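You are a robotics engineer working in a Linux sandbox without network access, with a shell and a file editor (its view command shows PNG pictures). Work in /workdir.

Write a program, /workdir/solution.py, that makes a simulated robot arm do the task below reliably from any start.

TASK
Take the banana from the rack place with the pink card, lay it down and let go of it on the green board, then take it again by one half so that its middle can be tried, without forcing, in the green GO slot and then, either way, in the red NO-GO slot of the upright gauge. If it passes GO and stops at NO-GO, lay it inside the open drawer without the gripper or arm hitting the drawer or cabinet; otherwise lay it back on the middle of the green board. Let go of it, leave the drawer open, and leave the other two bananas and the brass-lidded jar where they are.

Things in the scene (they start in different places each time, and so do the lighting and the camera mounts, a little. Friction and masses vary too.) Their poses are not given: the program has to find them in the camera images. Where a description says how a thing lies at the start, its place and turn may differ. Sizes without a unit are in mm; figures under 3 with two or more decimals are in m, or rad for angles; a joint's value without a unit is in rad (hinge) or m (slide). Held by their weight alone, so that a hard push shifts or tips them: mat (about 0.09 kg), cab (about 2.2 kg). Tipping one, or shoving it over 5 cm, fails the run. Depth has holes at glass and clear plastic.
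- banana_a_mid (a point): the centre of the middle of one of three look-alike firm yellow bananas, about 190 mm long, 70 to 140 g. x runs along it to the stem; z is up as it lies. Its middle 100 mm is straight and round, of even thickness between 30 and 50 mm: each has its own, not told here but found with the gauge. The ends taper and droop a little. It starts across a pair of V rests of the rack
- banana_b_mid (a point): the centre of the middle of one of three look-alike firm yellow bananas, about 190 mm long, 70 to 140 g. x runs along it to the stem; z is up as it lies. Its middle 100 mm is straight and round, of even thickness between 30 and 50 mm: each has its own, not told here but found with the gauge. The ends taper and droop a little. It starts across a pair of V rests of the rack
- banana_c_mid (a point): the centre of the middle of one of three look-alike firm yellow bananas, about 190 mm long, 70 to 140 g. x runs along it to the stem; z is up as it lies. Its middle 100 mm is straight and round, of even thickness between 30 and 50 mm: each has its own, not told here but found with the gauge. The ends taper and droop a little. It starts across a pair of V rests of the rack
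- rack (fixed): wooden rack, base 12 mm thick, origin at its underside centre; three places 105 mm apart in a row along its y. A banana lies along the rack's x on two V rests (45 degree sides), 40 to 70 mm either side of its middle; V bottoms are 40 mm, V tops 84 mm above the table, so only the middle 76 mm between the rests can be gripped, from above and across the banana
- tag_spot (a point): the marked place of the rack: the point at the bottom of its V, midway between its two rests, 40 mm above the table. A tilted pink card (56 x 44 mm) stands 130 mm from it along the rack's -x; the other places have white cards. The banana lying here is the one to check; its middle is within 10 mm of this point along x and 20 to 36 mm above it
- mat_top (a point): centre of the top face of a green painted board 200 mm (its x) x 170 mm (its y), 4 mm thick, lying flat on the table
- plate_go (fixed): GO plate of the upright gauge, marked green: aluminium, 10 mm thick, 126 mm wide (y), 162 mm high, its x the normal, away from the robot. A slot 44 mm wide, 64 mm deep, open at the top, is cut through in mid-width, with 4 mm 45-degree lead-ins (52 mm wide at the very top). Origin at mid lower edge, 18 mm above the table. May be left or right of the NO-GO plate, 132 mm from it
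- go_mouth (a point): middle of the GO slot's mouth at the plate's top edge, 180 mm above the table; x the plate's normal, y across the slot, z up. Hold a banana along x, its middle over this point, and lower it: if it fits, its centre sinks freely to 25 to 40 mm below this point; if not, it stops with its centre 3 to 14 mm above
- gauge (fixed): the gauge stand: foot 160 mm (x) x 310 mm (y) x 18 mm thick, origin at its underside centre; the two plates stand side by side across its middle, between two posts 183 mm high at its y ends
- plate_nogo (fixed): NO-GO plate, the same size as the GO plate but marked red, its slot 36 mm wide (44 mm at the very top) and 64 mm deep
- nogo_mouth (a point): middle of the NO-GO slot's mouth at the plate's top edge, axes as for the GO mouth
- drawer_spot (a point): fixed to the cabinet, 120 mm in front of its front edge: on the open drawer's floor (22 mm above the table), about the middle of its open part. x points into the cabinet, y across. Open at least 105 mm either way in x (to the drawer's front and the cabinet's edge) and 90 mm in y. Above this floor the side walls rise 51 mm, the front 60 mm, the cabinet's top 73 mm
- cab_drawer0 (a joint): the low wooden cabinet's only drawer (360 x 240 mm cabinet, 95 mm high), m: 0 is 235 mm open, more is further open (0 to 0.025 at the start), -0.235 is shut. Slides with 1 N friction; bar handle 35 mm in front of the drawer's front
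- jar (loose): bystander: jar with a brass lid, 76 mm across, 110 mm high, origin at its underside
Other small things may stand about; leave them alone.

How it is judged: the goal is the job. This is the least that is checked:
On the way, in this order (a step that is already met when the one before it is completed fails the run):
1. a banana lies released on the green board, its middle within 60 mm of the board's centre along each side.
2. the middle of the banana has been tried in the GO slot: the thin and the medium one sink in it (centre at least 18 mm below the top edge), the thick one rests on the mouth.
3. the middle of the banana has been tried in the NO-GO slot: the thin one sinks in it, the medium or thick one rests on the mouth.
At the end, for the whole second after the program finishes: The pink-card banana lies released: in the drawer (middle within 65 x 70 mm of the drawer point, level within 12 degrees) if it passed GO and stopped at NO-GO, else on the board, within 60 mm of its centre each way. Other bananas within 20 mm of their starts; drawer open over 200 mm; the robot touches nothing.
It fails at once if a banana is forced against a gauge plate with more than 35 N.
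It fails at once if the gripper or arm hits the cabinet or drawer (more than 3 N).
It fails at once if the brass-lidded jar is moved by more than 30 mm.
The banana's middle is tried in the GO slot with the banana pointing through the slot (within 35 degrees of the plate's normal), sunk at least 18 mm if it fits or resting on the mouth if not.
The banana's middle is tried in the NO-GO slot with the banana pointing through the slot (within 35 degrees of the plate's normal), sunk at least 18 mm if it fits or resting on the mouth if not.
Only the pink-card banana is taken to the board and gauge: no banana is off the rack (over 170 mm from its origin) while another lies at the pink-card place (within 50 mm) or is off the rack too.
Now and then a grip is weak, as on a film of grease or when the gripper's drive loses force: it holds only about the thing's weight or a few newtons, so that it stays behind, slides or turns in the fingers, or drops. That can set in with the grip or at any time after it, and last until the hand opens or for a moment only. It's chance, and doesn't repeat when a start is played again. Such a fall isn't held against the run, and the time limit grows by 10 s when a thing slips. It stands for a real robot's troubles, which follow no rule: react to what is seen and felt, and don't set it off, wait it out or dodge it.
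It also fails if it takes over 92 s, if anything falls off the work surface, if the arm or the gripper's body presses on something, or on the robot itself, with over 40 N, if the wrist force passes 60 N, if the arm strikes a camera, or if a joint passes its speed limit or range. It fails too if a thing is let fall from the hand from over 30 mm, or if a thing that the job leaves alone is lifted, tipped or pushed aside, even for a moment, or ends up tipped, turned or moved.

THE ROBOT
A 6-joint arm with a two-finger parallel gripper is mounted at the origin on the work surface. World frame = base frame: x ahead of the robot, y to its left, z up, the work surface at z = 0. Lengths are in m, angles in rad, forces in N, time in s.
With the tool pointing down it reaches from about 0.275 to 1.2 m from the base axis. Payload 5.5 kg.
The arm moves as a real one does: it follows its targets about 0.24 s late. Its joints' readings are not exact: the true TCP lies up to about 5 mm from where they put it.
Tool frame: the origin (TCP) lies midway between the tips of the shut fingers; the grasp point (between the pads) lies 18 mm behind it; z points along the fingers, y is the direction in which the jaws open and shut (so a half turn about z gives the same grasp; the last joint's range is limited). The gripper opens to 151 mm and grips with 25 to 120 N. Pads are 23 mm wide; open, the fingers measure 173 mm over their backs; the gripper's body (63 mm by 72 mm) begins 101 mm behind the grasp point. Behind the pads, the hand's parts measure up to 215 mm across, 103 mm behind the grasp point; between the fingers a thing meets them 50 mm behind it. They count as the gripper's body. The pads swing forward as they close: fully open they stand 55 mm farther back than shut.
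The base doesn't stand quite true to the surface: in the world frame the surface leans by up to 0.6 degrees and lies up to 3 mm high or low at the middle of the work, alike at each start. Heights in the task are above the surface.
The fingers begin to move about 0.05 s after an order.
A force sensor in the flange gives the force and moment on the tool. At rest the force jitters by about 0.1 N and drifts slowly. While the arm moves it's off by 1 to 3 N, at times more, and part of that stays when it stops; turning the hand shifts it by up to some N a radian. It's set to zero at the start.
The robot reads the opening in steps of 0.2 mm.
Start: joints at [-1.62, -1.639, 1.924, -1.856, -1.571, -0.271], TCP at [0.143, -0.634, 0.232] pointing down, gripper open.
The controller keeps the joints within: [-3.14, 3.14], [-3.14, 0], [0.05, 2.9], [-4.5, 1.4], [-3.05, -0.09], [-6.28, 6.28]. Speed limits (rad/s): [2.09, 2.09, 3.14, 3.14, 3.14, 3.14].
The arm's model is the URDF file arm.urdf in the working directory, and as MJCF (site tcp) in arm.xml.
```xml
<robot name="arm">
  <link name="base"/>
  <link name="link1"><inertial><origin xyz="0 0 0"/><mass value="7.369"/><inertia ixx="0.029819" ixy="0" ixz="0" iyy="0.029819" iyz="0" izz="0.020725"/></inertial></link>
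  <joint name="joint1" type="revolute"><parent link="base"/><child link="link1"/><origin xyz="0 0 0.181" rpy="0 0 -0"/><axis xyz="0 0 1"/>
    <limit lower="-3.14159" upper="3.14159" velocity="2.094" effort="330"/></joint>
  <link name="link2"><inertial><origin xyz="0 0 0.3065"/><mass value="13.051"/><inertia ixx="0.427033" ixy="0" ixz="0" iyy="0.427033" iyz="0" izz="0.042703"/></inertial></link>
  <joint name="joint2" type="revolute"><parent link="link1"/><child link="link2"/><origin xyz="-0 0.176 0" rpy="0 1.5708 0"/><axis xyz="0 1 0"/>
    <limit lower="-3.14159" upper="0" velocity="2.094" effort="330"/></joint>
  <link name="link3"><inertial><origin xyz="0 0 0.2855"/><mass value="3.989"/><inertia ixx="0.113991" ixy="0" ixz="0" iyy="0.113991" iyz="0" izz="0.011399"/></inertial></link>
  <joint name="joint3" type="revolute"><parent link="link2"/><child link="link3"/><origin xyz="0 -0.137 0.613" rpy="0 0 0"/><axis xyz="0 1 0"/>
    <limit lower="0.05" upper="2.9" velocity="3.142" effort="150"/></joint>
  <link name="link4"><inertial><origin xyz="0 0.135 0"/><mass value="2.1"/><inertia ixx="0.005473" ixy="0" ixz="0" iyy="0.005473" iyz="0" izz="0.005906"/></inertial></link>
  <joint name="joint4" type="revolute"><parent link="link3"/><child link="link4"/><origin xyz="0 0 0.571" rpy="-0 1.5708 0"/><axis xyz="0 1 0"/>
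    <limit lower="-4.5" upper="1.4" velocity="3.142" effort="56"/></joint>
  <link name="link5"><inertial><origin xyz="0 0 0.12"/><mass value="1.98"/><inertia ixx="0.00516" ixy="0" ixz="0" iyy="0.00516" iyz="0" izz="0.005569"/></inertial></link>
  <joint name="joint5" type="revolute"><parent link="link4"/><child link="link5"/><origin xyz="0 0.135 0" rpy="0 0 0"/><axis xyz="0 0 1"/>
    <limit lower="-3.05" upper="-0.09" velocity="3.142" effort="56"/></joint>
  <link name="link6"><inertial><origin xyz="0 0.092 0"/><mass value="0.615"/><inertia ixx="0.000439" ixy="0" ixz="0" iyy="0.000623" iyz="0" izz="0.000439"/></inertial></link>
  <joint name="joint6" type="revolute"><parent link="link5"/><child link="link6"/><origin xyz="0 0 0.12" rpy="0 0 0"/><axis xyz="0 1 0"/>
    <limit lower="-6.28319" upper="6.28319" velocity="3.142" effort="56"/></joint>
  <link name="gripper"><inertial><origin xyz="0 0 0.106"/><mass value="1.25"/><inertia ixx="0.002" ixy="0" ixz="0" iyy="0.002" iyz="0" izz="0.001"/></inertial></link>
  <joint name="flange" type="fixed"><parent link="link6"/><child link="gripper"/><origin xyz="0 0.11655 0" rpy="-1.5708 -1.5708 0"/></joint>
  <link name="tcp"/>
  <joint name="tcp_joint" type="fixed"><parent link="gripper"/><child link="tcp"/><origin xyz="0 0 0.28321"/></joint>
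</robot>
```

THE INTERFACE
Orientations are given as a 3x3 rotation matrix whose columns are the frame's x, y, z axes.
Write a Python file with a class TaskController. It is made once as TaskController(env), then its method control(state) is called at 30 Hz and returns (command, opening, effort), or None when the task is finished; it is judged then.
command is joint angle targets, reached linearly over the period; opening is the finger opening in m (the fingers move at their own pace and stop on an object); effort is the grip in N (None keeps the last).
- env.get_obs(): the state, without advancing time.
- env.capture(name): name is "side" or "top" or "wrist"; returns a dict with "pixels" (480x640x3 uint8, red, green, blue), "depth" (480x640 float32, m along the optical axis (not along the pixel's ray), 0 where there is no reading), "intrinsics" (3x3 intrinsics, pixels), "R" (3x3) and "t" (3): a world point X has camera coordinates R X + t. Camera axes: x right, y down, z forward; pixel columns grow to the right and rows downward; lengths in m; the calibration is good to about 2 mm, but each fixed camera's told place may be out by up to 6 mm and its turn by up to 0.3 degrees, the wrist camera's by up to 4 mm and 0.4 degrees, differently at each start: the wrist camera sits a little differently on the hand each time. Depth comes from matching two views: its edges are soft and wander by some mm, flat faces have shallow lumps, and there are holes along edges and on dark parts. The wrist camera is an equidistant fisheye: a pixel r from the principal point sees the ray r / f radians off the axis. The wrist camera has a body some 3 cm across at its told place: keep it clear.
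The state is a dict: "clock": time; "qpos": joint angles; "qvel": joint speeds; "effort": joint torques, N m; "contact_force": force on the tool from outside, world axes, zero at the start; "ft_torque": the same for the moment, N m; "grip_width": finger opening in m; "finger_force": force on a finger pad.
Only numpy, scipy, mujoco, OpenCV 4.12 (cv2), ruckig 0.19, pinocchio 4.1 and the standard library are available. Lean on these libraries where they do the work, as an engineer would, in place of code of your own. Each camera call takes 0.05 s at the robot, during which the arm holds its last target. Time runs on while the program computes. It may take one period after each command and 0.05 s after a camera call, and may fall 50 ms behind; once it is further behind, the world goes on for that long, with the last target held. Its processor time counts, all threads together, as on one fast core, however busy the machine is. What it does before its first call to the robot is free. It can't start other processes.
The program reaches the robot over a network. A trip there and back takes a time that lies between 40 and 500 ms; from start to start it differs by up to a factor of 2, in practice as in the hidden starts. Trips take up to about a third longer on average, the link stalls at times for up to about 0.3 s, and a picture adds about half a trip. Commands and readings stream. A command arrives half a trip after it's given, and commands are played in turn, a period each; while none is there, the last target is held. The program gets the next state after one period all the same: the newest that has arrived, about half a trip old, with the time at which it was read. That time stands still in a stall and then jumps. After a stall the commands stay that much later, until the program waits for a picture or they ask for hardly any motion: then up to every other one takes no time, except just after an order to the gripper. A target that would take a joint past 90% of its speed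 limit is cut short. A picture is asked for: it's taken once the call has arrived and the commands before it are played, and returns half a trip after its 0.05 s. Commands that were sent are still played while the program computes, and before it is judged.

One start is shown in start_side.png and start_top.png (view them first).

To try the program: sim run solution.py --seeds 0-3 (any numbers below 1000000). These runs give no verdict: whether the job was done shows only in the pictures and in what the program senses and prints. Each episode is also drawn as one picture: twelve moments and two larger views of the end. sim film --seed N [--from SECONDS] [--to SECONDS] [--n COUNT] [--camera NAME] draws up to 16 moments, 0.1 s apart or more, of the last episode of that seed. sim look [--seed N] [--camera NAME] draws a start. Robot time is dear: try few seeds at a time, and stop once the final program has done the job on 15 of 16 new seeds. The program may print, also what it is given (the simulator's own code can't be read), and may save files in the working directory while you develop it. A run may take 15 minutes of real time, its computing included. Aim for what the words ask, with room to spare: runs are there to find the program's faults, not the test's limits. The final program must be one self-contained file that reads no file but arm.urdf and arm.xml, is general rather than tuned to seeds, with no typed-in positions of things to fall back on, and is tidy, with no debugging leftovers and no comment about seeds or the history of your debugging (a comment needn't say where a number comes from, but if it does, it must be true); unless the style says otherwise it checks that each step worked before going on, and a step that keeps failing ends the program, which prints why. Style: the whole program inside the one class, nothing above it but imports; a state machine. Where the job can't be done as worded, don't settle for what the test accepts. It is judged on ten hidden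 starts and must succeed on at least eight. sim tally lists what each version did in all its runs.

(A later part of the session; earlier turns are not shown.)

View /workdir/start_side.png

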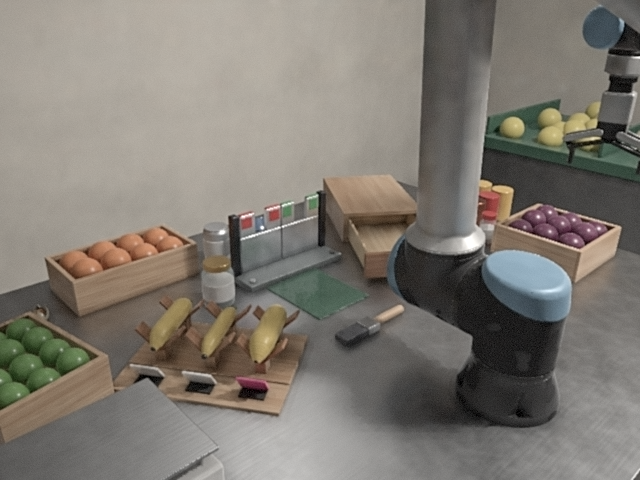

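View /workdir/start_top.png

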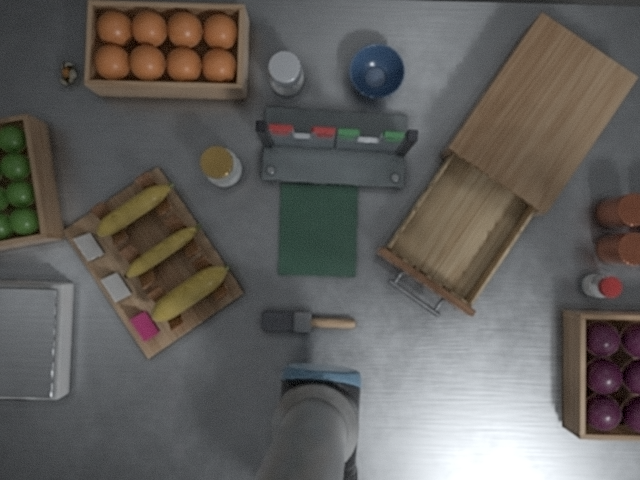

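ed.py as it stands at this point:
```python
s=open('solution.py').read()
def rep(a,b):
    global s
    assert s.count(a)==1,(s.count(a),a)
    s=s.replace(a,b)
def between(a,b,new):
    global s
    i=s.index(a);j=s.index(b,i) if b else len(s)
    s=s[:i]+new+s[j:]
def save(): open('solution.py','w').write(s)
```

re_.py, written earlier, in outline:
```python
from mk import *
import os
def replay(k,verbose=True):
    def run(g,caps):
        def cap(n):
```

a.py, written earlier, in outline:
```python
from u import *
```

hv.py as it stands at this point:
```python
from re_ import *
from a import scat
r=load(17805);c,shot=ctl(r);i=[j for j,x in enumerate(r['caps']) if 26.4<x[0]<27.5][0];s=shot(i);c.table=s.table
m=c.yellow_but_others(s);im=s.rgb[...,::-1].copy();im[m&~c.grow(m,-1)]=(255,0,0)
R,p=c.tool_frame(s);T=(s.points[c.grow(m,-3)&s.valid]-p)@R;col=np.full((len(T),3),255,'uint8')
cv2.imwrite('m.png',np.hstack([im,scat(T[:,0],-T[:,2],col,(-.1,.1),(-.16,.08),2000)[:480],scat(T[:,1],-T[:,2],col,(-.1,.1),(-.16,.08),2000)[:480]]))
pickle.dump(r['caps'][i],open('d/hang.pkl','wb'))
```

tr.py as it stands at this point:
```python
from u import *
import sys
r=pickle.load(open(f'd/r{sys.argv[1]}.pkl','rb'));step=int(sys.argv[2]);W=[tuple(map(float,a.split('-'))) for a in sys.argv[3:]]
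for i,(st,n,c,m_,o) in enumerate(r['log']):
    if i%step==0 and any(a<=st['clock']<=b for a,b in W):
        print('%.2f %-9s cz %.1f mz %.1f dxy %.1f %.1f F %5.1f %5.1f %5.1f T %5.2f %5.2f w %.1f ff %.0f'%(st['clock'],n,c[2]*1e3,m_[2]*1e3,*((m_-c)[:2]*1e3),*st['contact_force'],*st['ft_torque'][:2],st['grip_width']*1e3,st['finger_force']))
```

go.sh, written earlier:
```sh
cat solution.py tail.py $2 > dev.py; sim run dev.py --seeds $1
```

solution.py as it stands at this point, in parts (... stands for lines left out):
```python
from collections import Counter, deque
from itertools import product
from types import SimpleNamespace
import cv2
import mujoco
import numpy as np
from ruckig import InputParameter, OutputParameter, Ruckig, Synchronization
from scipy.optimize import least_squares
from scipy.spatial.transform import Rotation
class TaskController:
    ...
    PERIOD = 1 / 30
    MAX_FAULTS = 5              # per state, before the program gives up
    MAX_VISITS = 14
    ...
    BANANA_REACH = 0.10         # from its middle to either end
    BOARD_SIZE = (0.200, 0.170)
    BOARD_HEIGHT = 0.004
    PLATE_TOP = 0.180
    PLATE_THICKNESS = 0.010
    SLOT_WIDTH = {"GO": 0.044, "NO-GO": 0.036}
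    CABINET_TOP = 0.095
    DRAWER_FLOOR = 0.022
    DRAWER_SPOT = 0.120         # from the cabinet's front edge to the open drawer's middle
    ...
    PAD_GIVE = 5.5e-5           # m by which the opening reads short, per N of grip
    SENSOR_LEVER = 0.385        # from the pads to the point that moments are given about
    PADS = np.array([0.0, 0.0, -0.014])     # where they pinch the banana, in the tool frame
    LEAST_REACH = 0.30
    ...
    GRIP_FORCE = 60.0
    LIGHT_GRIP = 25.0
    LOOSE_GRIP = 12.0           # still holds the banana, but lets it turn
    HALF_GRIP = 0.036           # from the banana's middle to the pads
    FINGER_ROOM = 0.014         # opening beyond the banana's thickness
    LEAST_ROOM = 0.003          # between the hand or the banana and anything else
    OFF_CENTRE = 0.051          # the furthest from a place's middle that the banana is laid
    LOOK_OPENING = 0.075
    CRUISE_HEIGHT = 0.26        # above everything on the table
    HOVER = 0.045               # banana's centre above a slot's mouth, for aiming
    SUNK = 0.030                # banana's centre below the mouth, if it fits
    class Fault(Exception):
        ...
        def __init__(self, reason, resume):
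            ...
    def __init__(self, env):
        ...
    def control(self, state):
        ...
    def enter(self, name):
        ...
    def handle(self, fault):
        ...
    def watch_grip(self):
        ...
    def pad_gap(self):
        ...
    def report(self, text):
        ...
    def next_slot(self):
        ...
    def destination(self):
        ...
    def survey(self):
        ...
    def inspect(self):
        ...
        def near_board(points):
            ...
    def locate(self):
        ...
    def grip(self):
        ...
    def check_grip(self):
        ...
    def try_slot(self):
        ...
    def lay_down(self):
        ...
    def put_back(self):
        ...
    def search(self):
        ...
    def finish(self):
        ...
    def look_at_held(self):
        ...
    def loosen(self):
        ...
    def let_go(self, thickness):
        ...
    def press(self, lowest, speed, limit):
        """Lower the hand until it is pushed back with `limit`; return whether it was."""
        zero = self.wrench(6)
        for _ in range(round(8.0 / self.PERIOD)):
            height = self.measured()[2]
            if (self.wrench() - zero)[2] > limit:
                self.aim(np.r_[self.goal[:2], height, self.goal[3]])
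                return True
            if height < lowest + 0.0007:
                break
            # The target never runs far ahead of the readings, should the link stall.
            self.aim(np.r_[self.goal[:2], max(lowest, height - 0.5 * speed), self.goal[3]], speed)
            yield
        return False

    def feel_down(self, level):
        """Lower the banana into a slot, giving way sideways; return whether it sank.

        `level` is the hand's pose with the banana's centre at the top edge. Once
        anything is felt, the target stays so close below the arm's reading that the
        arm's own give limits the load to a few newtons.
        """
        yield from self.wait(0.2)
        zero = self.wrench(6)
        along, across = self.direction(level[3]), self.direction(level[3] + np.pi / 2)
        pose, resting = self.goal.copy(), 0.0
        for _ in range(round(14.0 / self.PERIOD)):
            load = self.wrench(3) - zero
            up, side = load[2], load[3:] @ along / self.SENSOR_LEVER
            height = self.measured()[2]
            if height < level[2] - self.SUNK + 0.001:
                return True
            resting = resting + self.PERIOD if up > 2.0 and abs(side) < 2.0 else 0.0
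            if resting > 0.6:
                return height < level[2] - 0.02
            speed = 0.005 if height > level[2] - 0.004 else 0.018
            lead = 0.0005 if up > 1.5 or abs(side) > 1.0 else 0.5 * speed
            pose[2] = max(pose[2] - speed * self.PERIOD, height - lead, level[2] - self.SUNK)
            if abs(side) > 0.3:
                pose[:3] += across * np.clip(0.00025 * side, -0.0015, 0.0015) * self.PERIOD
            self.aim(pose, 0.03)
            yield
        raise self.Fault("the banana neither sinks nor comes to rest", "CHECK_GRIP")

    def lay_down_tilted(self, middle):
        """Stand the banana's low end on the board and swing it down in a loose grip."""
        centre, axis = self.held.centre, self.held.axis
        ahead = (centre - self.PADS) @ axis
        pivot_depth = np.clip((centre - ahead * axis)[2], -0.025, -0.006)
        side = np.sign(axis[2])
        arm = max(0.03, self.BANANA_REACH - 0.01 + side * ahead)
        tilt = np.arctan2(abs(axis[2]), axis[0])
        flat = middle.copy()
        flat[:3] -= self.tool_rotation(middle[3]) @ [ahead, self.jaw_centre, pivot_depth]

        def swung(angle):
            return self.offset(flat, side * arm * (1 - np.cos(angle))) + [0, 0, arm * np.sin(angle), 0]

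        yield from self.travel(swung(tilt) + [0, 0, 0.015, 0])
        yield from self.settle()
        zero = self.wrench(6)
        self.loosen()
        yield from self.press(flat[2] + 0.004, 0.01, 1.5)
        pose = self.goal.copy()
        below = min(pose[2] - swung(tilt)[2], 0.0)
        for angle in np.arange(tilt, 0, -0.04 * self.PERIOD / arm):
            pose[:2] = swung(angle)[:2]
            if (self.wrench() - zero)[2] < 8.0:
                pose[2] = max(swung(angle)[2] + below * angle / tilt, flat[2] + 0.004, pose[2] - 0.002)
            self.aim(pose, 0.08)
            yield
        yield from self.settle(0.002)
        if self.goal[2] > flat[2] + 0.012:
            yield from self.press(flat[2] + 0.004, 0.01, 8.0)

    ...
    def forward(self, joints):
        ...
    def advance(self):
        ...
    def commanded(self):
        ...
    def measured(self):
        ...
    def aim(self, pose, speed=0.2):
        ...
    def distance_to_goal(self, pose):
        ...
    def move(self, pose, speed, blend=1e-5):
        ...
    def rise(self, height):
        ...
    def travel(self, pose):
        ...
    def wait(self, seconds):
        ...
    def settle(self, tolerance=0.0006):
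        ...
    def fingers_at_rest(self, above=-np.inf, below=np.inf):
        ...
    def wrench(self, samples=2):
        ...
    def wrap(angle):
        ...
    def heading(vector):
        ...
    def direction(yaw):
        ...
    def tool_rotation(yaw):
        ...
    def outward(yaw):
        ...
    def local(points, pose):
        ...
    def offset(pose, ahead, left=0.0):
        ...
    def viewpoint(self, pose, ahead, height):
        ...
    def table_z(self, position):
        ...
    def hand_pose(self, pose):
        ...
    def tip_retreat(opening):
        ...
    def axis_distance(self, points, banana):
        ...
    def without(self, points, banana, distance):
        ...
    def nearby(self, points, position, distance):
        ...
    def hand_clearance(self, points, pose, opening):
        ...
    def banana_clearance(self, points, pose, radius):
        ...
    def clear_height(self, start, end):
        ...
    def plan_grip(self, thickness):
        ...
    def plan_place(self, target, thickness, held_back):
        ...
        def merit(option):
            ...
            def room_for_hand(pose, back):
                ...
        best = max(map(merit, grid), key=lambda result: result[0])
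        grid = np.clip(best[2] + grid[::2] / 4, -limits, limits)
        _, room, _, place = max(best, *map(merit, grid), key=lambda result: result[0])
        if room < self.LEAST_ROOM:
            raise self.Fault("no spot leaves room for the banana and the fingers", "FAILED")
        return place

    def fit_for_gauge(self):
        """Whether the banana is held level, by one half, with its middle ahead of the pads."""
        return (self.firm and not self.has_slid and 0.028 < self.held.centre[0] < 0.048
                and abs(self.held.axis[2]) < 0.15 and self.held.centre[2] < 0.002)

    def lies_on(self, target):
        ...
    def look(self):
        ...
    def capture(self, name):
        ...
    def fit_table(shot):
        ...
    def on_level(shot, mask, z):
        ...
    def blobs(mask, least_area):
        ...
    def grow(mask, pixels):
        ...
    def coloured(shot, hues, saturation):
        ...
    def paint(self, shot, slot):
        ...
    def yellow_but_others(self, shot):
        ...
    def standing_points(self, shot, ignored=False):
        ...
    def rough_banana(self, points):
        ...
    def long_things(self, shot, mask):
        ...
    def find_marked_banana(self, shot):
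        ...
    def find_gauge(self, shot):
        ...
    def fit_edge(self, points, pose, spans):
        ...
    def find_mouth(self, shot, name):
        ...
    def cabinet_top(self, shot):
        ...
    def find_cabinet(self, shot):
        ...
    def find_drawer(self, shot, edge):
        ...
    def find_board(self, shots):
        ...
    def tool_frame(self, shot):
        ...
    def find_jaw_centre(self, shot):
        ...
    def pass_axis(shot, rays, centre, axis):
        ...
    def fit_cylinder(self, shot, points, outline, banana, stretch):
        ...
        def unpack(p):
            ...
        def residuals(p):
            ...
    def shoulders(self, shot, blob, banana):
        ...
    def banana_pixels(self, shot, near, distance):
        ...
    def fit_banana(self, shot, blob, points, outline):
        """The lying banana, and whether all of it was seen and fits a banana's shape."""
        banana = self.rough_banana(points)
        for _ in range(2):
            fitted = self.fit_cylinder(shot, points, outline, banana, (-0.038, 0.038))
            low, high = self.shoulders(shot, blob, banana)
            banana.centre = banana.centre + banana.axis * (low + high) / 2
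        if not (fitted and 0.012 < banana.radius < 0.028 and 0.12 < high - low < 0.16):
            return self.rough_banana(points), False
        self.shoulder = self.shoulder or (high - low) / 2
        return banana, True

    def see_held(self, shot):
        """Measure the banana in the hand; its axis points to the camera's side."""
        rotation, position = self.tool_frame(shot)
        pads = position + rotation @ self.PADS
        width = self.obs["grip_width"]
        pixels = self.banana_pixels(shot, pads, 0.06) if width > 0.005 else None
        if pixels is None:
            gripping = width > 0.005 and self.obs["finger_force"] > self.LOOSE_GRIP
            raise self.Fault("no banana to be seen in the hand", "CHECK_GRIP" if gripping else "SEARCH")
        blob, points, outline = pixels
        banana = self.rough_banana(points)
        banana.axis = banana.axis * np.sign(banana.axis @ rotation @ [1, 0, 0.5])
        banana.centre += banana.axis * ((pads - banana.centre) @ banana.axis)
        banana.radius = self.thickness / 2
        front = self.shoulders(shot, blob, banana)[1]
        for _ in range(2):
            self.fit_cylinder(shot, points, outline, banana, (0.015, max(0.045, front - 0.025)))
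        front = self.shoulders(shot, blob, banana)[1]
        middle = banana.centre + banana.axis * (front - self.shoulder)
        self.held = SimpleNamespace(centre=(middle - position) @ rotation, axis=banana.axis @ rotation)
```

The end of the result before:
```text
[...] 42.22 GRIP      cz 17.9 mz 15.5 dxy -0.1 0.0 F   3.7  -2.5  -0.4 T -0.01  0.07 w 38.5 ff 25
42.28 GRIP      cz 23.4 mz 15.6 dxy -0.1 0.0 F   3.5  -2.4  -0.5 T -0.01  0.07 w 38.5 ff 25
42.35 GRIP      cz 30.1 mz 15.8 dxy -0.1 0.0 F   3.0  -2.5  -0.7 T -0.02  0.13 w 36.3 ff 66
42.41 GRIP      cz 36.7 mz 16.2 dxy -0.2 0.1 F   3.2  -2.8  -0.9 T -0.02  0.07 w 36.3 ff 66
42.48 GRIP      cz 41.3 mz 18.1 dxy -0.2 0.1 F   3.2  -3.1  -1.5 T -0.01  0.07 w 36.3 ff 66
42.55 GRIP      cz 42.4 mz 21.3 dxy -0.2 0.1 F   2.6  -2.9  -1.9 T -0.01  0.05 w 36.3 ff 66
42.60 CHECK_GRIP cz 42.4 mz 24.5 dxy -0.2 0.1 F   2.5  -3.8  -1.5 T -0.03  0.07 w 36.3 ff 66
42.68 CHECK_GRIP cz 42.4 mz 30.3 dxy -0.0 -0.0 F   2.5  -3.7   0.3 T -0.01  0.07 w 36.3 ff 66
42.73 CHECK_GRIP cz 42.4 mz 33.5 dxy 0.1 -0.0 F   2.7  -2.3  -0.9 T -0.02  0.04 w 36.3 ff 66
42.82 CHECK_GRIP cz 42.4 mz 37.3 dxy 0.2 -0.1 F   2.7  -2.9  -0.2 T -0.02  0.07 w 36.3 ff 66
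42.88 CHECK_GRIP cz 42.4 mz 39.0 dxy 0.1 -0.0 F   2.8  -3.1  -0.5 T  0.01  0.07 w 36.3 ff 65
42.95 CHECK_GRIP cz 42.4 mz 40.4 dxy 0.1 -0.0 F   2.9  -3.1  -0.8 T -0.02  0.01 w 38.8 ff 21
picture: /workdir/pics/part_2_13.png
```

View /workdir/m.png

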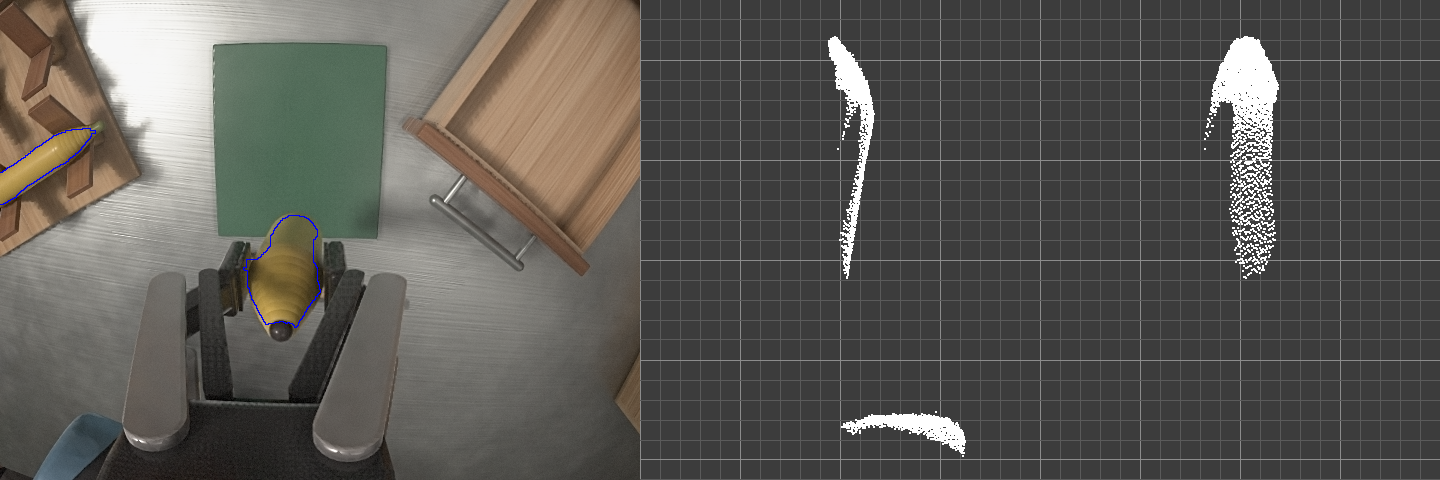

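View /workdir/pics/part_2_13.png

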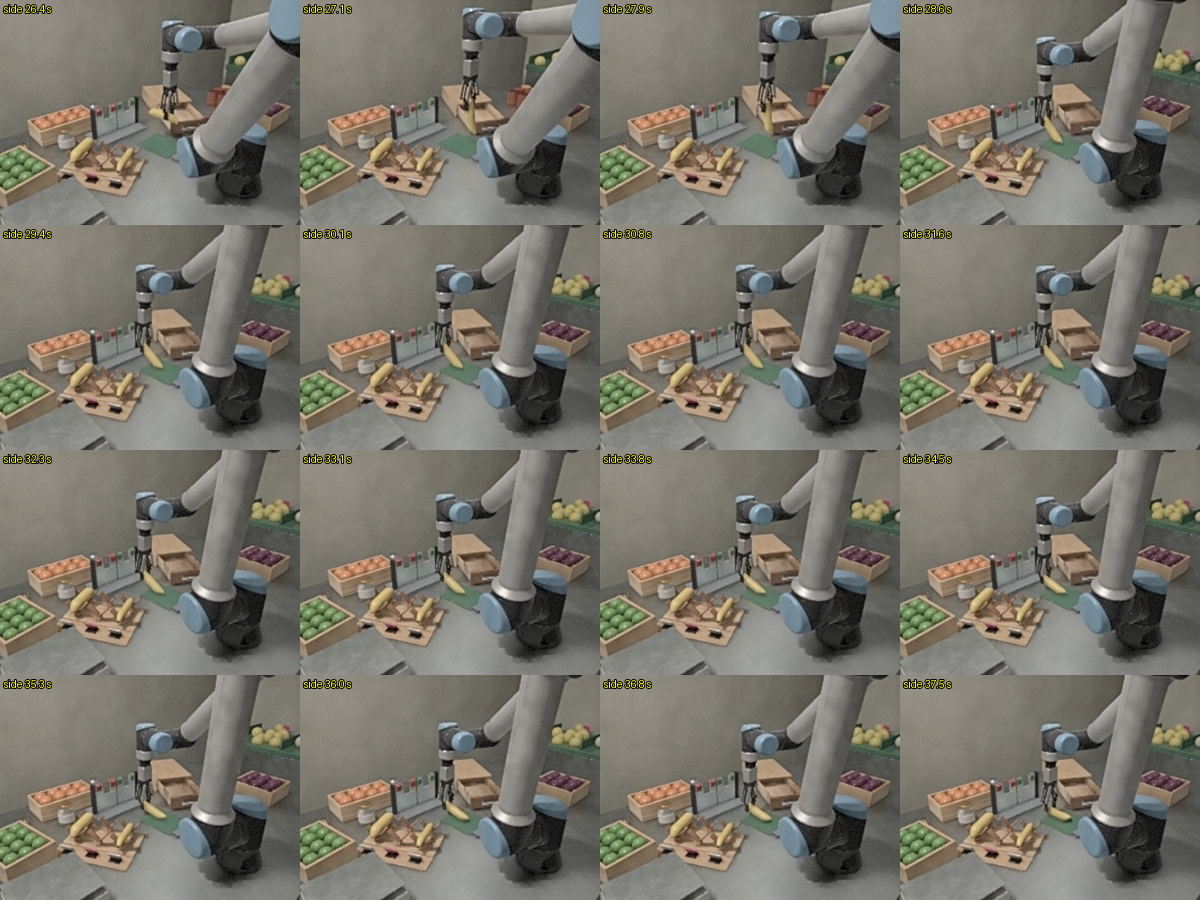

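```bash
cd /workdir; python - <<'E'
from ed import *
rep('''        banana = self.rough_banana(points)
        banana.axis = banana.axis * np.sign(banana.axis @ rotation @ [1, 0, 0.5])
''','''        banana = self.rough_banana(points)
        if abs(banana.axis[2]) > 0.45:
            self.held = self.hanging_banana((points - position) @ rotation)
            return
        banana.axis = banana.axis * np.sign(banana.axis @ rotation[:, 0])
''')
import ed
ed.s+='''
    def hanging_banana(self, points):
        """A steeply tilted banana, whose outline says little, from its points in the tool frame."""
        def downward(side_view):
            x, z = np.linalg.eigh(np.cov(side_view.T))[1][:, 1]
            return np.array([x, 0.0, z]) * np.sign(z)

        along = (points - self.PADS) @ downward(points[:, ::2])
        upper_end = np.percentile(along, 0.5)
        body = points[along > min(upper_end + 0.045, np.percentile(along, 80))]
        axis = downward(body[:, ::2])
        centre = self.PADS + axis * (upper_end + self.shoulder + 0.014)
        return SimpleNamespace(centre=centre, axis=axis if axis[0] > -0.3 else -axis)
'''
rep('''        yield from self.travel(swung(tilt) + [0, 0, 0.015, 0])
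        yield from self.settle()
''','''        start = swung(tilt) + [0, 0, 0.015, 0]
        yield from self.travel(np.r_[start[:2], flat[2] + arm + 0.02, start[3]])
        yield from self.look_at_held()
        yield from self.move(start, 0.1)
        yield from self.settle()
''')
save()
E
cat > hv2.py <<'E'
from re_ import *
r=load(17805);c,shot=ctl(r);i=[j for j,x in enumerate(r['caps']) if 26.4<x[0]<27.5][0];s=shot(i);c.thickness=.04;c.shoulder=.07;c.obs=dict(grip_width=.04,finger_force=3);c.see_held(s);print(c.held)
E
python hv2.py; sh go.sh 13 inj_e.py | cut -c1-420 | tail -n +11
```

```text
namespace(centre=array([-0.0058,  0.    ,  0.0229]), axis=array([-0.1554,  0.    ,  0.9878]))
       15.3 held [ -0.1   2.8 -13.6] [ 1.    -0.001  0.006] w 36.3 jaw 3.0
       banana True [0.427  0.0175 0.0284] [-0.99  -0.141  0.001] d 38.2 sh 70
       grip [0.391 0.015 0.014 0.142] room 53.7
       25.1 held [ 34.    2.9 -13.6] [1.    0.012 0.007] w 36.3 jaw 3.0
       inject on 26.0583
    [ 26.3 s] TRY_SLOT: the grip has lost its force
       26.8 held [-2.   0.  21.7] [-0.057  0.     0.998] w 39.9 jaw 3.0
       place [0.425 0.017 0.008 0.122] target [0.425 0.017 0.008 0.122] cpu 0.13 room ban 22.7 hand 53.6
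       inject over 27.2417
       28.7 held [22.9  0.  19.6] [0.563 0.    0.827] w 36.7 jaw 3.0
    [ 28.7 s] LAY_DOWN: the banana has shifted in the fingers
       29.0 held [19.1  0.  21.7] [0.471 0.    0.882] w 36.7 jaw 3.0
       place [0.425 0.017 0.008 0.122] target [0.425 0.017 0.008 0.122] cpu 0.12 room ban 22.7 hand 56.7
       30.4 held [-2.3  0.  22.4] [-0.064  0.     0.998] w 36.7 jaw 3.0
    [ 30.4 s] LAY_DOWN: the banana has shifted in the fingers
       30.7 held [-2.5  0.  22.5] [-0.069  0.     0.998] w 36.7 jaw 3.0
       place [0.425 0.017 0.008 0.122] target [0.425 0.017 0.008 0.122] cpu 0.13 room ban 22.7 hand 54.2
       32.3 held [22.3  0.  20.3] [0.545 0.    0.838] w 36.7 jaw 3.0
    [ 32.3 s] LAY_DOWN: the banana has shifted in the fingers
       32.6 held [13.5  0.  24.1] [0.334 0.    0.943] w 36.7 jaw 3.0
       place [0.425 0.017 0.008 0.122] target [0.425 0.017 0.008 0.122] cpu 0.13 room ban 22.7 hand 56.6
       33.9 held [-2.   0.  22.4] [-0.056  0.     0.998] w 36.7 jaw 3.0
    [ 33.9 s] LAY_DOWN: the banana has shifted in the fingers
       34.2 held [-2.4  0.  22.5] [-0.066  0.     0.998] w 36.7 jaw 3.0
       place [0.425 0.017 0.008 0.122] target [0.425 0.017 0.008 0.122] cpu 0.13 room ban 22.7 hand 54.2
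       35.7 held [16.4  0.  23.2] [0.403 0.    0.915] w 36.7 jaw 3.0
    [ 35.7 s] giving up in LAY_DOWN: the banana has shifted in the fingers
    SURVEY@0.0 INSPECT@0.0 LOCATE@5.8 GRIP@8.1 CHECK_GRIP@11.8 LAY_DOWN@12.4 LOCATE@19.7 GRIP@20.8 CHECK_GRIP@24.4 TRY_SLOT@25.1 CHECK_GRIP@26.3 LAY_DOWN@26.8 CHECK_GRIP@28.7 LAY_DOWN@29.0 CHECK_GRIP@30.4 LAY_DOWN@30.7 CHECK_GRIP@32.3 LAY_DOWN@32.6 CHECK_GRIP@33.9 LAY_DOWN@34.2 FAILED@35.7 thick 0.03992835188049078
       force peaks [(18.9, 'LAY_DOWN', 15.8)]
    saved 17805
seed 13 drawn, picture: /workdir/pics/film_25_13.png
1 run
```

```bash
cd /workdir; cat > hv.py <<'E'
from re_ import *
from a import scat
r=load(17805);c,shot=ctl(r);rows=[]
for i in [j for j,x in enumerate(r['caps']) if 26.4<x[0]<33][:4]:
    s=shot(i);c.table=s.table;R,p=c.tool_frame(s)
    m,pts,_=c.banana_pixels(s,p+R@c.PADS,.06);im=s.rgb[...,::-1].copy();im[m&~c.grow(m,-1)]=(255,0,0)
    T=(pts-p)@R;col=np.full((len(T),3),255,'uint8');print(c.hanging_banana(T))
    rows.append(np.vstack([im[:,120:520],scat(T[:,0],-T[:,2],col,(-.1,.1),(-.16,.08),2000)[:480,:400]]))
cv2.imwrite('m.png',np.hstack(rows))
E
python hv.py
```

View /workdir/m.png

```text
Traceback (most recent call last):
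  File "/workdir/hv.py", line 7, in <module>
    T=(pts-p)@R;col=np.full((len(T),3),255,'uint8');print(c.hanging_banana(T))
                                                          ~~~~~~~~~~~~~~~~^^^
  File "/workdir/solution.py", line 1091, in hanging_banana
    centre = self.PADS + axis * (upper_end + self.shoulder + 0.014)
                                 ~~~~~~~~~~^~~~~~~~~~~~~~~
TypeError: unsupported operand type(s) for +: 'float' and 'NoneType'
```

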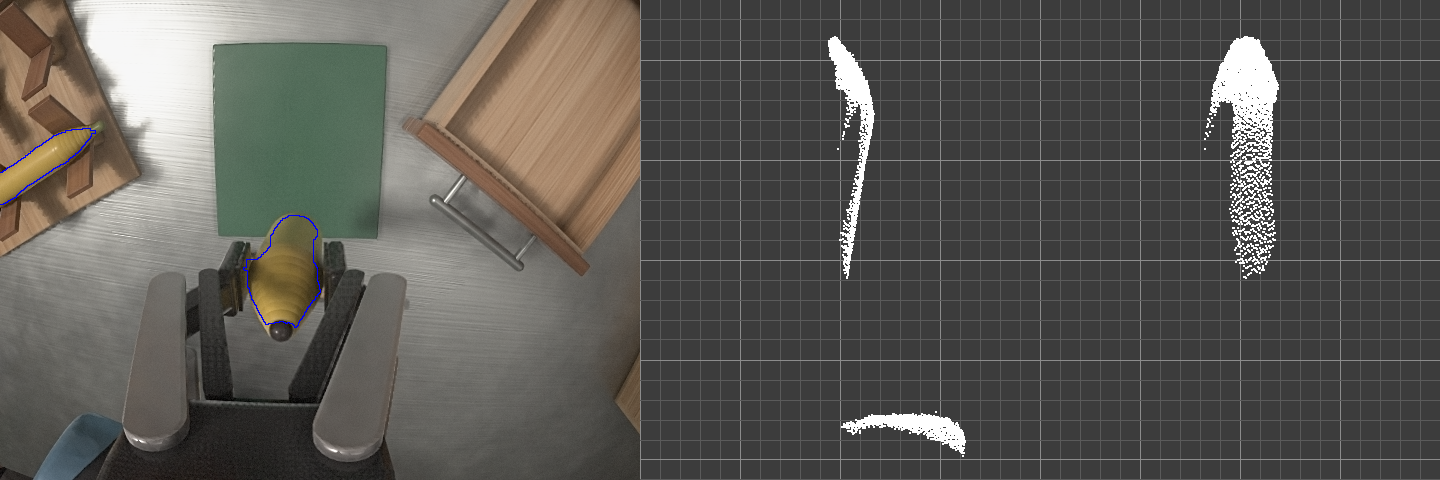

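```bash
cd /workdir; sed -i 's/rows=\[\]/rows=[];c.shoulder=.07/' hv.py; python hv.py
```

View /workdir/m.png

```text
namespace(centre=array([-0.002 ,  0.    ,  0.0217]), axis=array([-0.0571,  0.    ,  0.9984]))
namespace(centre=array([0.0228, 0.    , 0.0196]), axis=array([0.5623, 0.    , 0.8269]))
namespace(centre=array([0.0191, 0.    , 0.0217]), axis=array([0.4709, 0.    , 0.8822]))
namespace(centre=array([-0.0023,  0.    ,  0.0224]), axis=array([-0.0638,  0.    ,  0.998 ]))
```

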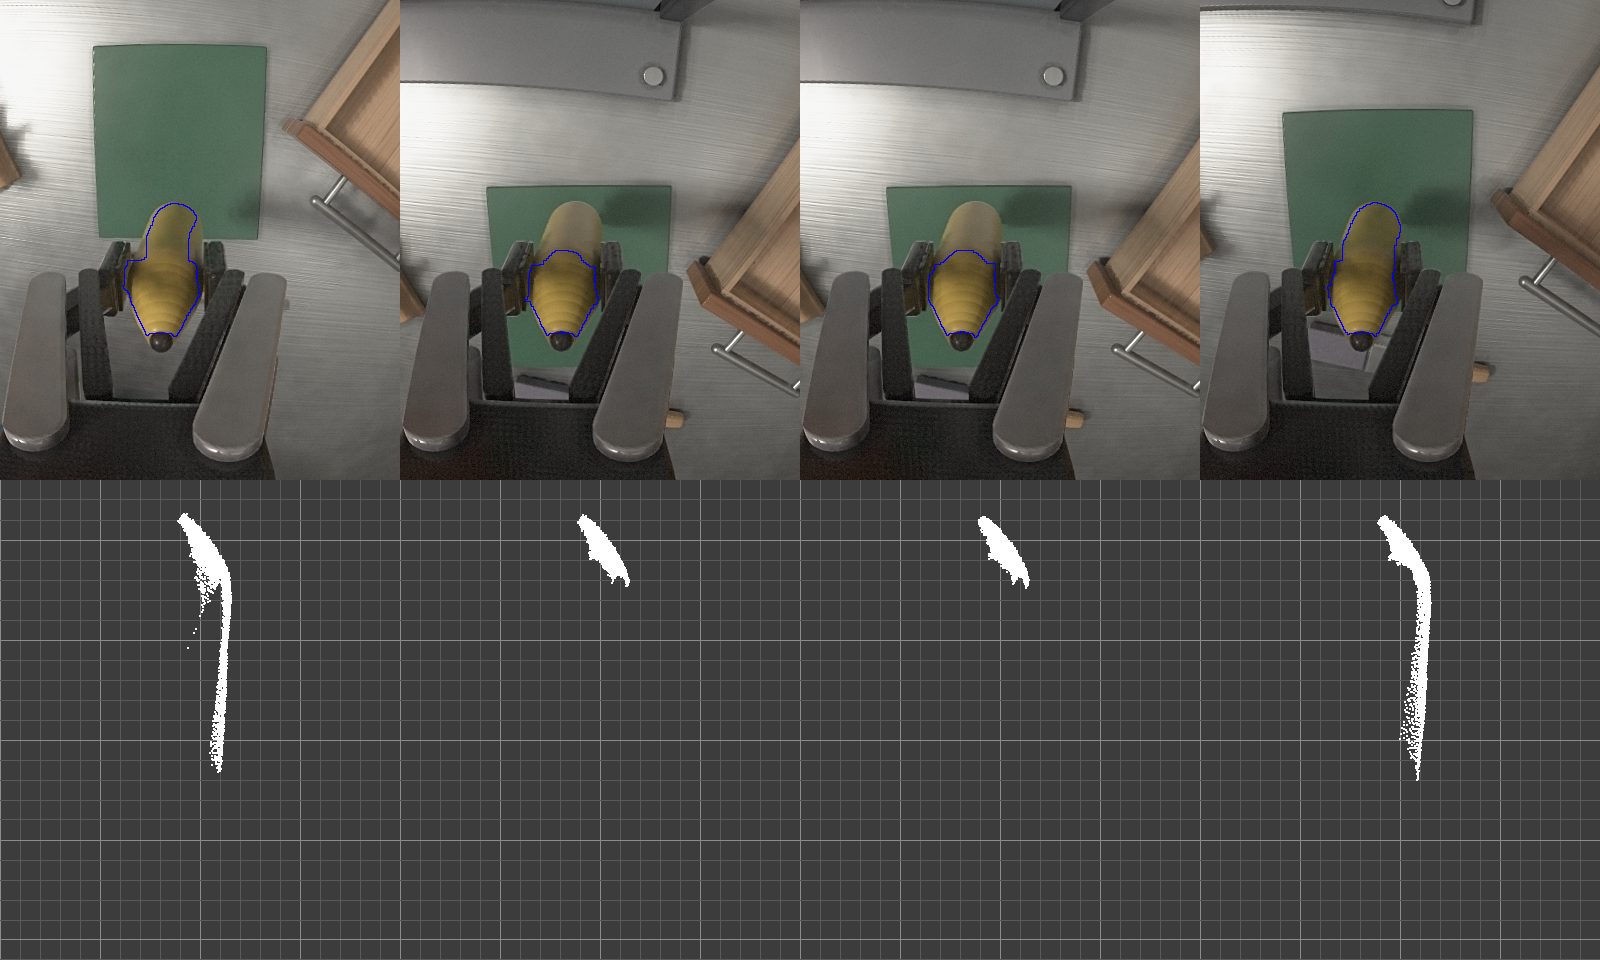

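```bash
cd /workdir; python - <<'E'
from ed import *
rep("self.held = self.hanging_banana((points - position) @ rotation)","self.held = self.hanging_banana(shot, points)")
between("    def hanging_banana",None,'''    def hanging_banana(self, shot, yellow_points):
        """A steeply tilted banana in the tool frame, from its upper end and its flank.

        The flank is seen at a grazing angle and looks pale, so depth has to pick it out.
        """
        rotation, position = self.tool_frame(shot)
        yellow = (yellow_points - position) @ rotation - self.PADS
        upper_end = yellow[yellow[:, 2] <= np.percentile(yellow[:, 2], 1)].mean(axis=0) * [1, 0, 1]
        axis = -upper_end / np.linalg.norm(upper_end)
        pale = self.coloured(shot, (12, 50), 25) & shot.valid & (shot.height > 0.03)
        points = (shot.points[pale] - position) @ rotation - self.PADS
        along = points @ axis
        flank = points[(abs(points[:, 1] - self.jaw_centre) < 0.2 * self.thickness)
                       & (np.linalg.norm(np.cross(points, axis), axis=1) < 0.045)
                       & (along > -0.01) & (along < 0.07)]
        if len(flank) > 50:
            x, z = np.linalg.eigh(np.cov(flank[:, ::2].T))[1][:, 1]
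            axis = np.array([x, 0.0, z]) * np.sign(z)
        centre = self.PADS + axis * (upper_end @ axis + self.shoulder + 0.014)
        return SimpleNamespace(centre=centre, axis=axis if axis[0] > -0.3 else -axis)
''')
between("    def lay_down_tilted","        zero = self.wrench(6)\n        self.loosen()",'''    def lay_down_tilted(self, middle):
        """Stand the banana's low end on the board and swing it down in a loose grip."""
        swung, tilt, arm = self.plan_swing(middle)
        start = swung(tilt)
        yield from self.travel(np.r_[start[:2], swung(np.pi / 2)[2] + 0.02, start[3]])
        self.see_held((yield from self.look()))
        swung, tilt, arm = self.plan_swing(middle)
        start, flat = swung(tilt) + [0, 0, 0.015, 0], swung(0.0)
        yield from self.move(np.r_[start[:2], max(start[2], self.goal[2]), start[3]], 0.1)
        yield from self.move(start, 0.1)
        yield from self.settle()
''')
rep('''    def fit_for_gauge''','''    def plan_swing(self, middle):
        """The hand's arc about a tilted banana's low end, ending with its middle at `middle`.

        Returns the pose as a function of the tilt, the present tilt and the arc's radius.
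        """
        centre, axis = self.held.centre, self.held.axis
        ahead = (centre - self.PADS) @ axis
        pivot_depth = np.clip((centre - ahead * axis)[2], -0.025, -0.006)
        side = np.sign(axis[2])
        arm = max(0.03, self.BANANA_REACH - 0.01 + side * ahead)
        flat = middle.copy()
        flat[:3] -= self.tool_rotation(middle[3]) @ [ahead, self.jaw_centre, pivot_depth]

        def swung(angle):
            return self.offset(flat, side * arm * (1 - np.cos(angle))) + [0, 0, arm * np.sin(angle), 0]

        return swung, np.arctan2(abs(axis[2]), axis[0]), arm

    def fit_for_gauge''')
save()
E
sed -i 's/print(c.hanging_banana(T))/c.thickness=.04;c.jaw_centre=.003;print(c.hanging_banana(s,pts))/' hv.py; python hv.py;  sh go.sh 13 inj_e.py | cut -c1-420 | grep -v -E "place|grip \["
```

```text
namespace(centre=array([-0.0019,  0.    ,  0.0227]), axis=array([-0.0514,  0.    ,  0.9987]))
namespace(centre=array([-0.002 ,  0.    ,  0.0233]), axis=array([-0.0544,  0.    ,  0.9985]))
namespace(centre=array([-0.0023,  0.    ,  0.0235]), axis=array([-0.06  ,  0.    ,  0.9982]))
namespace(centre=array([-0.002 ,  0.    ,  0.0236]), axis=array([-0.0521,  0.    ,  0.9986]))
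seed 13: ran (81.17 s, 0.45 s of it while the program computed)
  peaks (forces smoothed over 0.04 s; joint_speed as a share of its limit): {'wrist_N': 23.32, 'joint_speed': 0.56}
  printed:
       mouth GO [0.6892 0.0482 0.1805 0.023 ]
       mouth NO-GO [0.6868 0.1793 0.1807 0.0108]
       banana True [0.4741 0.3323 0.0718] [-0.517  0.856 -0.002] d 37.6 sh 70
       12.4 held [ -0.1   2.1 -13.2] [1.    0.012 0.008] w 36.3 jaw 3.0
       15.3 held [ -0.1   2.8 -13.4] [ 1.    -0.002 -0.   ] w 36.3 jaw 3.0
       banana True [0.4268 0.0174 0.0283] [-0.99  -0.144  0.004] d 38.3 sh 70
       27.4 held [33.6  2.5 14.6] [ 1.    -0.003  0.004] w 14.3 jaw 3.0
    [ 27.4 s] CHECK_GRIP: the banana did not come up properly
       banana True [0.4264 0.0151 0.0284] [-0.99  -0.144 -0.001] d 38.1 sh 70
       33.8 held [35.4  2.6 -7.4] [ 0.997 -0.002  0.08 ] w 35.8 jaw 3.0
       inject on 34.675
    [ 34.9 s] TRY_SLOT: the grip has lost its force
       35.5 held [ 3.4  0.  29.7] [0.078 0.    0.997] w 39.9 jaw 3.0
       inject over 35.8917
       37.3 held [ 3.3  0.  30.9] [0.073 0.    0.997] w 36.1 jaw 3.0
       banana True [0.4201 0.0171 0.0286] [-0.991 -0.132  0.001] d 37.9 sh 70
       51.9 held [ 36.    2.9 -13.4] [1.    0.014 0.008] w 36.3 jaw 3.0
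       53.6 held [ 36.    2.8 -13.7] [1.    0.016 0.006] w 36.3 jaw 3.0
       55.4 held [ 34.    2.6 -13.6] [1.    0.021 0.009] w 36.3 jaw 3.0
       mouth GO [0.6889 0.048  0.1806 0.0221]
       63.5 held [ 34.    2.8 -13.5] [1.    0.018 0.01 ] w 36.3 jaw 3.0
    [ 64.8 s] GO: sinks, centre -29 mm from the top edge
       66.2 held [ 34.    2.7 -13.8] [1.    0.027 0.01 ] w 36.3 jaw 3.0
       mouth NO-GO [0.6871 0.1797 0.1807 0.0245]
       71.4 held [ 36.    2.6 -14.2] [1.    0.026 0.002] w 36.3 jaw 3.0
    [ 72.2 s] NO-GO: rests on the mouth, centre +6 mm from the top edge
       74.3 held [ 35.9   2.7 -13.5] [1.    0.019 0.007] w 36.3 jaw 3.0
       banana True [ 0.5272 -0.247   0.0459] [-0.995 -0.096 -0.002] d 37.0 sh 70
    [ 79.7 s] done: the banana lies in the drawer
    SURVEY@0.0 INSPECT@0.0 LOCATE@5.8 GRIP@8.1 CHECK_GRIP@11.8 LAY_DOWN@12.4 LOCATE@19.7 GRIP@20.9 CHECK_GRIP@24.5 PUT_BACK@27.4 LOCATE@28.9 GRIP@29.8 CHECK_GRIP@33.2 TRY_SLOT@33.8 CHECK_GRIP@34.9 LAY_DOWN@35.5 LOCATE@47.1 GRIP@47.9 CHECK_GRIP@51.4 TRY_SLOT@51.9 TRY_SLOT@64.8 LAY_DOWN@72.2 LOCATE@78.7 FINISH@79.5 DONE@79.7 thick 0.03992835188049078
       force peaks [(18.9, 'LAY_DOWN', 19.2), (25.1, 'CHECK_GRIP', 8.9), (28.8, 'PUT_BACK', 11.3), (41.0, 'LAY_DOWN', 23.5), (77.9, 'LAY_DOWN', 10.1)]
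    saved 17805
seed 13 drawn, picture: /workdir/pics/film_26_13.png
1 run
```

```bash
cd /workdir; python tr.py 17805 1 32.5-33.7 | awk '{print $1,$2,$4,$6,$11,$12,$13,$16,$18,$20}'; python tr.py 17805 5 24-29 39.8-46| awk '{print $1,$2,$4,$6,$11,$12,$13,$16,$18,$20}'
```

```text
32.52 GRIP 15.4 14.1 3.3 -3.0 1.1 0.05 54.0 0
32.56 GRIP 15.4 14.1 3.6 -2.7 0.5 0.04 51.3 0
32.59 GRIP 15.4 14.0 3.5 -2.8 0.6 0.05 46.4 0
32.62 GRIP 15.4 14.1 3.7 -2.8 0.3 0.05 42.3 0
32.66 GRIP 15.4 14.3 3.3 -2.6 3.3 0.14 38.5 25
32.69 GRIP 15.4 14.5 3.1 -2.8 0.3 0.01 38.5 25
32.73 GRIP 15.4 14.6 2.9 -2.9 0.0 0.06 38.5 25
32.76 GRIP 15.4 14.6 2.8 -3.0 -0.1 0.07 38.5 25
32.79 GRIP 15.4 14.7 3.2 -3.2 -0.3 0.08 38.5 25
32.83 GRIP 16.0 14.8 3.3 -3.1 -0.6 0.08 38.5 25
32.86 GRIP 17.4 14.9 3.6 -3.2 -0.4 0.09 38.5 25
32.88 GRIP 19.8 15.0 3.4 -2.7 -0.1 0.08 38.5 25
32.92 GRIP 22.9 15.1 3.4 -2.6 -0.1 0.07 38.5 25
32.95 GRIP 26.2 15.1 3.1 -2.7 -0.4 0.07 38.5 25
32.99 GRIP 29.6 15.2 3.1 -3.1 -0.4 0.02 36.5 57
33.02 GRIP 32.9 15.3 3.2 -2.8 -0.3 0.09 36.3 65
33.06 GRIP 36.2 15.6 3.4 -3.8 -0.2 0.08 36.3 65
33.09 GRIP 38.9 16.3 3.7 -2.7 -0.8 0.05 36.3 64
33.12 GRIP 40.8 17.2 2.6 -2.7 -1.3 0.06 37.2 52
33.15 GRIP 41.7 18.2 3.2 -2.4 -1.5 0.00 38.8 21
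33.19 GRIP 41.9 20.3 3.6 -2.3 -1.4 0.00 39.4 10
33.23 CHECK_GRIP 41.9 22.3 2.5 -2.9 -0.7 -0.01 39.4 8
33.26 CHECK_GRIP 41.9 24.5 2.4 -3.0 -0.8 -0.00 39.4 8
33.29 CHECK_GRIP 41.9 26.9 1.8 -2.7 -1.4 0.11 35.8 66
33.32 CHECK_GRIP 41.9 28.7 2.2 -3.6 -1.1 0.06 35.8 65
33.36 CHECK_GRIP 41.9 31.4 3.2 -3.8 -1.6 0.04 35.8 65
33.39 CHECK_GRIP 41.9 33.4 2.9 -3.8 -0.9 0.04 35.8 65
33.41 CHECK_GRIP 41.9 34.3 2.7 -3.9 -1.1 0.05 35.8 65
33.46 CHECK_GRIP 41.9 36.4 2.5 -3.4 -0.9 0.05 35.8 65
33.49 CHECK_GRIP 41.9 37.6 2.5 -3.1 -1.4 0.05 35.8 65
33.52 CHECK_GRIP 41.9 38.5 3.0 -3.1 -1.5 0.04 35.8 65
33.55 CHECK_GRIP 41.9 39.0 3.0 -3.8 -1.1 0.04 35.8 65
33.59 CHECK_GRIP 41.9 39.7 2.5 -3.1 -1.2 0.04 35.8 65
33.62 CHECK_GRIP 41.9 40.2 3.0 -3.2 -1.8 0.04 35.8 65
33.66 CHECK_GRIP 41.9 40.5 2.9 -3.8 -1.9 0.04 35.8 65
33.69 CHECK_GRIP 41.9 40.8 2.8 -3.1 -1.7 0.06 35.8 65
24.11 GRIP 16.0 14.5 2.0 -4.5 0.1 0.07 38.5 25
24.27 GRIP 29.6 15.0 2.3 -2.9 -0.9 0.03 39.6 5
24.43 GRIP 41.7 15.3 2.7 -3.5 -1.0 -0.00 39.6 5
24.61 CHECK_GRIP 41.9 19.9 2.0 -3.0 -1.9 0.00 39.6 5
24.77 CHECK_GRIP 41.9 31.1 2.2 -2.8 2.4 0.00 35.4 4
24.93 CHECK_GRIP 41.9 38.6 2.5 -2.5 7.5 -0.01 24.9 5
25.11 CHECK_GRIP 41.9 41.5 3.0 -2.9 8.5 0.00 17.9 5
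25.27 CHECK_GRIP 41.9 42.3 2.9 -3.1 9.0 -0.02 15.2 5
25.44 CHECK_GRIP 41.9 42.6 2.9 -3.5 9.1 -0.01 14.6 5
25.61 CHECK_GRIP 41.9 42.6 3.0 -3.3 9.5 -0.01 14.3 5
25.77 CHECK_GRIP 41.9 42.6 3.0 -3.3 9.1 -0.01 14.3 5
25.93 CHECK_GRIP 41.9 42.6 2.9 -3.3 9.3 0.00 14.3 5
26.10 CHECK_GRIP 41.9 42.6 3.0 -3.2 9.0 -0.01 14.3 5
26.27 CHECK_GRIP 41.9 42.6 3.1 -3.2 9.0 0.01 14.3 5
26.44 CHECK_GRIP 41.9 42.6 3.2 -3.5 9.3 0.00 14.3 5
26.61 CHECK_GRIP 41.9 42.6 2.9 -3.5 9.3 0.00 14.3 5
26.77 CHECK_GRIP 41.9 42.6 3.0 -3.0 9.1 0.01 14.3 5
26.89 CHECK_GRIP 41.9 42.6 2.8 -3.2 9.3 -0.00 14.3 5
27.11 CHECK_GRIP 41.9 42.6 3.0 -3.0 9.5 0.00 14.3 5
27.27 CHECK_GRIP 41.9 42.6 3.0 -3.2 9.3 0.01 14.3 5
27.44 PUT_BACK 41.8 42.6 3.0 -3.6 9.7 -0.00 14.3 5
27.76 PUT_BACK 39.4 42.6 2.6 -2.9 9.7 0.04 14.3 5
27.93 PUT_BACK 37.0 42.3 2.4 -2.6 17.1 0.11 14.6 9
28.09 PUT_BACK 41.8 40.1 3.5 -3.1 1.3 -0.17 23.3 1
28.26 PUT_BACK 42.3 38.8 2.5 -3.2 0.6 0.08 49.7 0
28.43 PUT_BACK 42.3 40.9 1.8 -3.7 0.1 0.02 54.0 0
28.60 PUT_BACK 56.8 41.9 2.4 -3.5 0.3 0.03 54.0 0
28.75 PUT_BACK 89.8 44.1 2.8 -3.9 -1.1 0.03 54.0 0
28.93 PUT_BACK 123.0 60.3 3.3 -3.4 -1.0 0.02 54.0 0
39.90 LAY_DOWN 146.8 150.7 3.1 -3.0 -0.7 0.03 39.0 14
40.07 LAY_DOWN 145.1 149.3 3.0 -3.5 -0.7 0.03 39.0 14
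40.22 LAY_DOWN 143.5 147.9 2.6 -2.7 -0.2 0.04 39.0 14
40.39 LAY_DOWN 141.8 146.2 2.9 -3.3 -0.6 0.04 39.0 14
40.56 LAY_DOWN 140.1 144.5 3.0 -3.6 -0.1 0.04 39.0 14
40.73 LAY_DOWN 139.1 143.1 3.7 -2.6 6.5 0.03 39.0 14
40.90 LAY_DOWN 143.2 142.4 3.4 -1.9 18.6 -0.03 39.0 15
41.06 LAY_DOWN 143.2 142.1 4.0 -1.7 22.2 -0.20 39.0 16
41.23 LAY_DOWN 143.3 142.8 3.4 -3.3 8.7 -0.15 39.0 14
41.39 LAY_DOWN 141.7 143.2 3.8 -3.7 3.0 -0.30 39.0 14
41.56 LAY_DOWN 138.4 143.3 3.5 -3.2 0.7 -0.26 39.0 14
41.73 LAY_DOWN 136.1 142.8 3.2 -2.7 7.1 -0.09 39.0 14
41.90 LAY_DOWN 135.3 141.4 1.0 -2.3 20.7 0.62 39.0 16
42.06 LAY_DOWN 135.2 139.7 1.2 -3.4 23.2 1.03 39.0 16
42.23 LAY_DOWN 135.2 137.8 1.0 -3.7 18.9 1.20 39.0 17
42.39 LAY_DOWN 135.2 136.5 1.8 -3.9 7.6 0.29 39.0 16
42.57 LAY_DOWN 129.9 135.5 3.7 -3.0 0.8 -0.28 39.0 15
42.72 LAY_DOWN 119.3 135.4 3.3 -2.4 1.1 -0.25 39.0 15
42.89 LAY_DOWN 113.9 133.1 1.2 -2.9 10.1 0.73 39.0 16
43.07 LAY_DOWN 110.8 125.1 2.3 -2.1 3.8 0.28 39.0 16
43.23 LAY_DOWN 104.4 118.2 2.1 -2.5 2.9 0.26 39.0 16
43.40 LAY_DOWN 99.7 113.7 2.8 -3.5 1.8 0.20 39.0 16
43.57 LAY_DOWN 94.7 108.2 2.8 -2.8 1.9 0.19 39.0 16
43.73 LAY_DOWN 89.6 102.9 2.2 -2.7 1.7 0.17 39.0 16
43.89 LAY_DOWN 84.2 98.2 2.4 -3.4 2.4 0.15 39.0 16
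44.07 LAY_DOWN 78.7 92.9 2.3 -3.3 1.9 0.15 39.0 16
44.23 LAY_DOWN 73.1 87.6 2.0 -3.7 1.9 0.14 39.0 16
44.40 LAY_DOWN 67.2 82.2 2.4 -3.6 1.7 0.13 39.0 16
44.57 LAY_DOWN 61.3 76.7 1.8 -3.7 1.4 0.11 39.0 16
44.73 LAY_DOWN 55.2 71.2 2.4 -3.4 1.9 0.09 39.0 16
44.90 LAY_DOWN 49.0 65.0 2.1 -3.4 1.9 0.10 39.0 16
45.07 LAY_DOWN 42.8 59.1 3.0 -3.2 1.5 0.09 39.0 16
45.23 LAY_DOWN 36.4 52.9 2.5 -3.7 1.6 0.07 39.0 16
45.40 LAY_DOWN 30.0 46.7 2.7 -2.8 1.6 0.08 39.0 16
45.57 LAY_DOWN 23.6 40.4 2.8 -3.4 2.0 0.06 39.0 16
45.73 LAY_DOWN 18.3 34.1 2.7 -3.3 1.6 0.06 39.0 16
45.90 LAY_DOWN 18.3 27.7 3.0 -3.2 2.3 0.09 39.0 16
```

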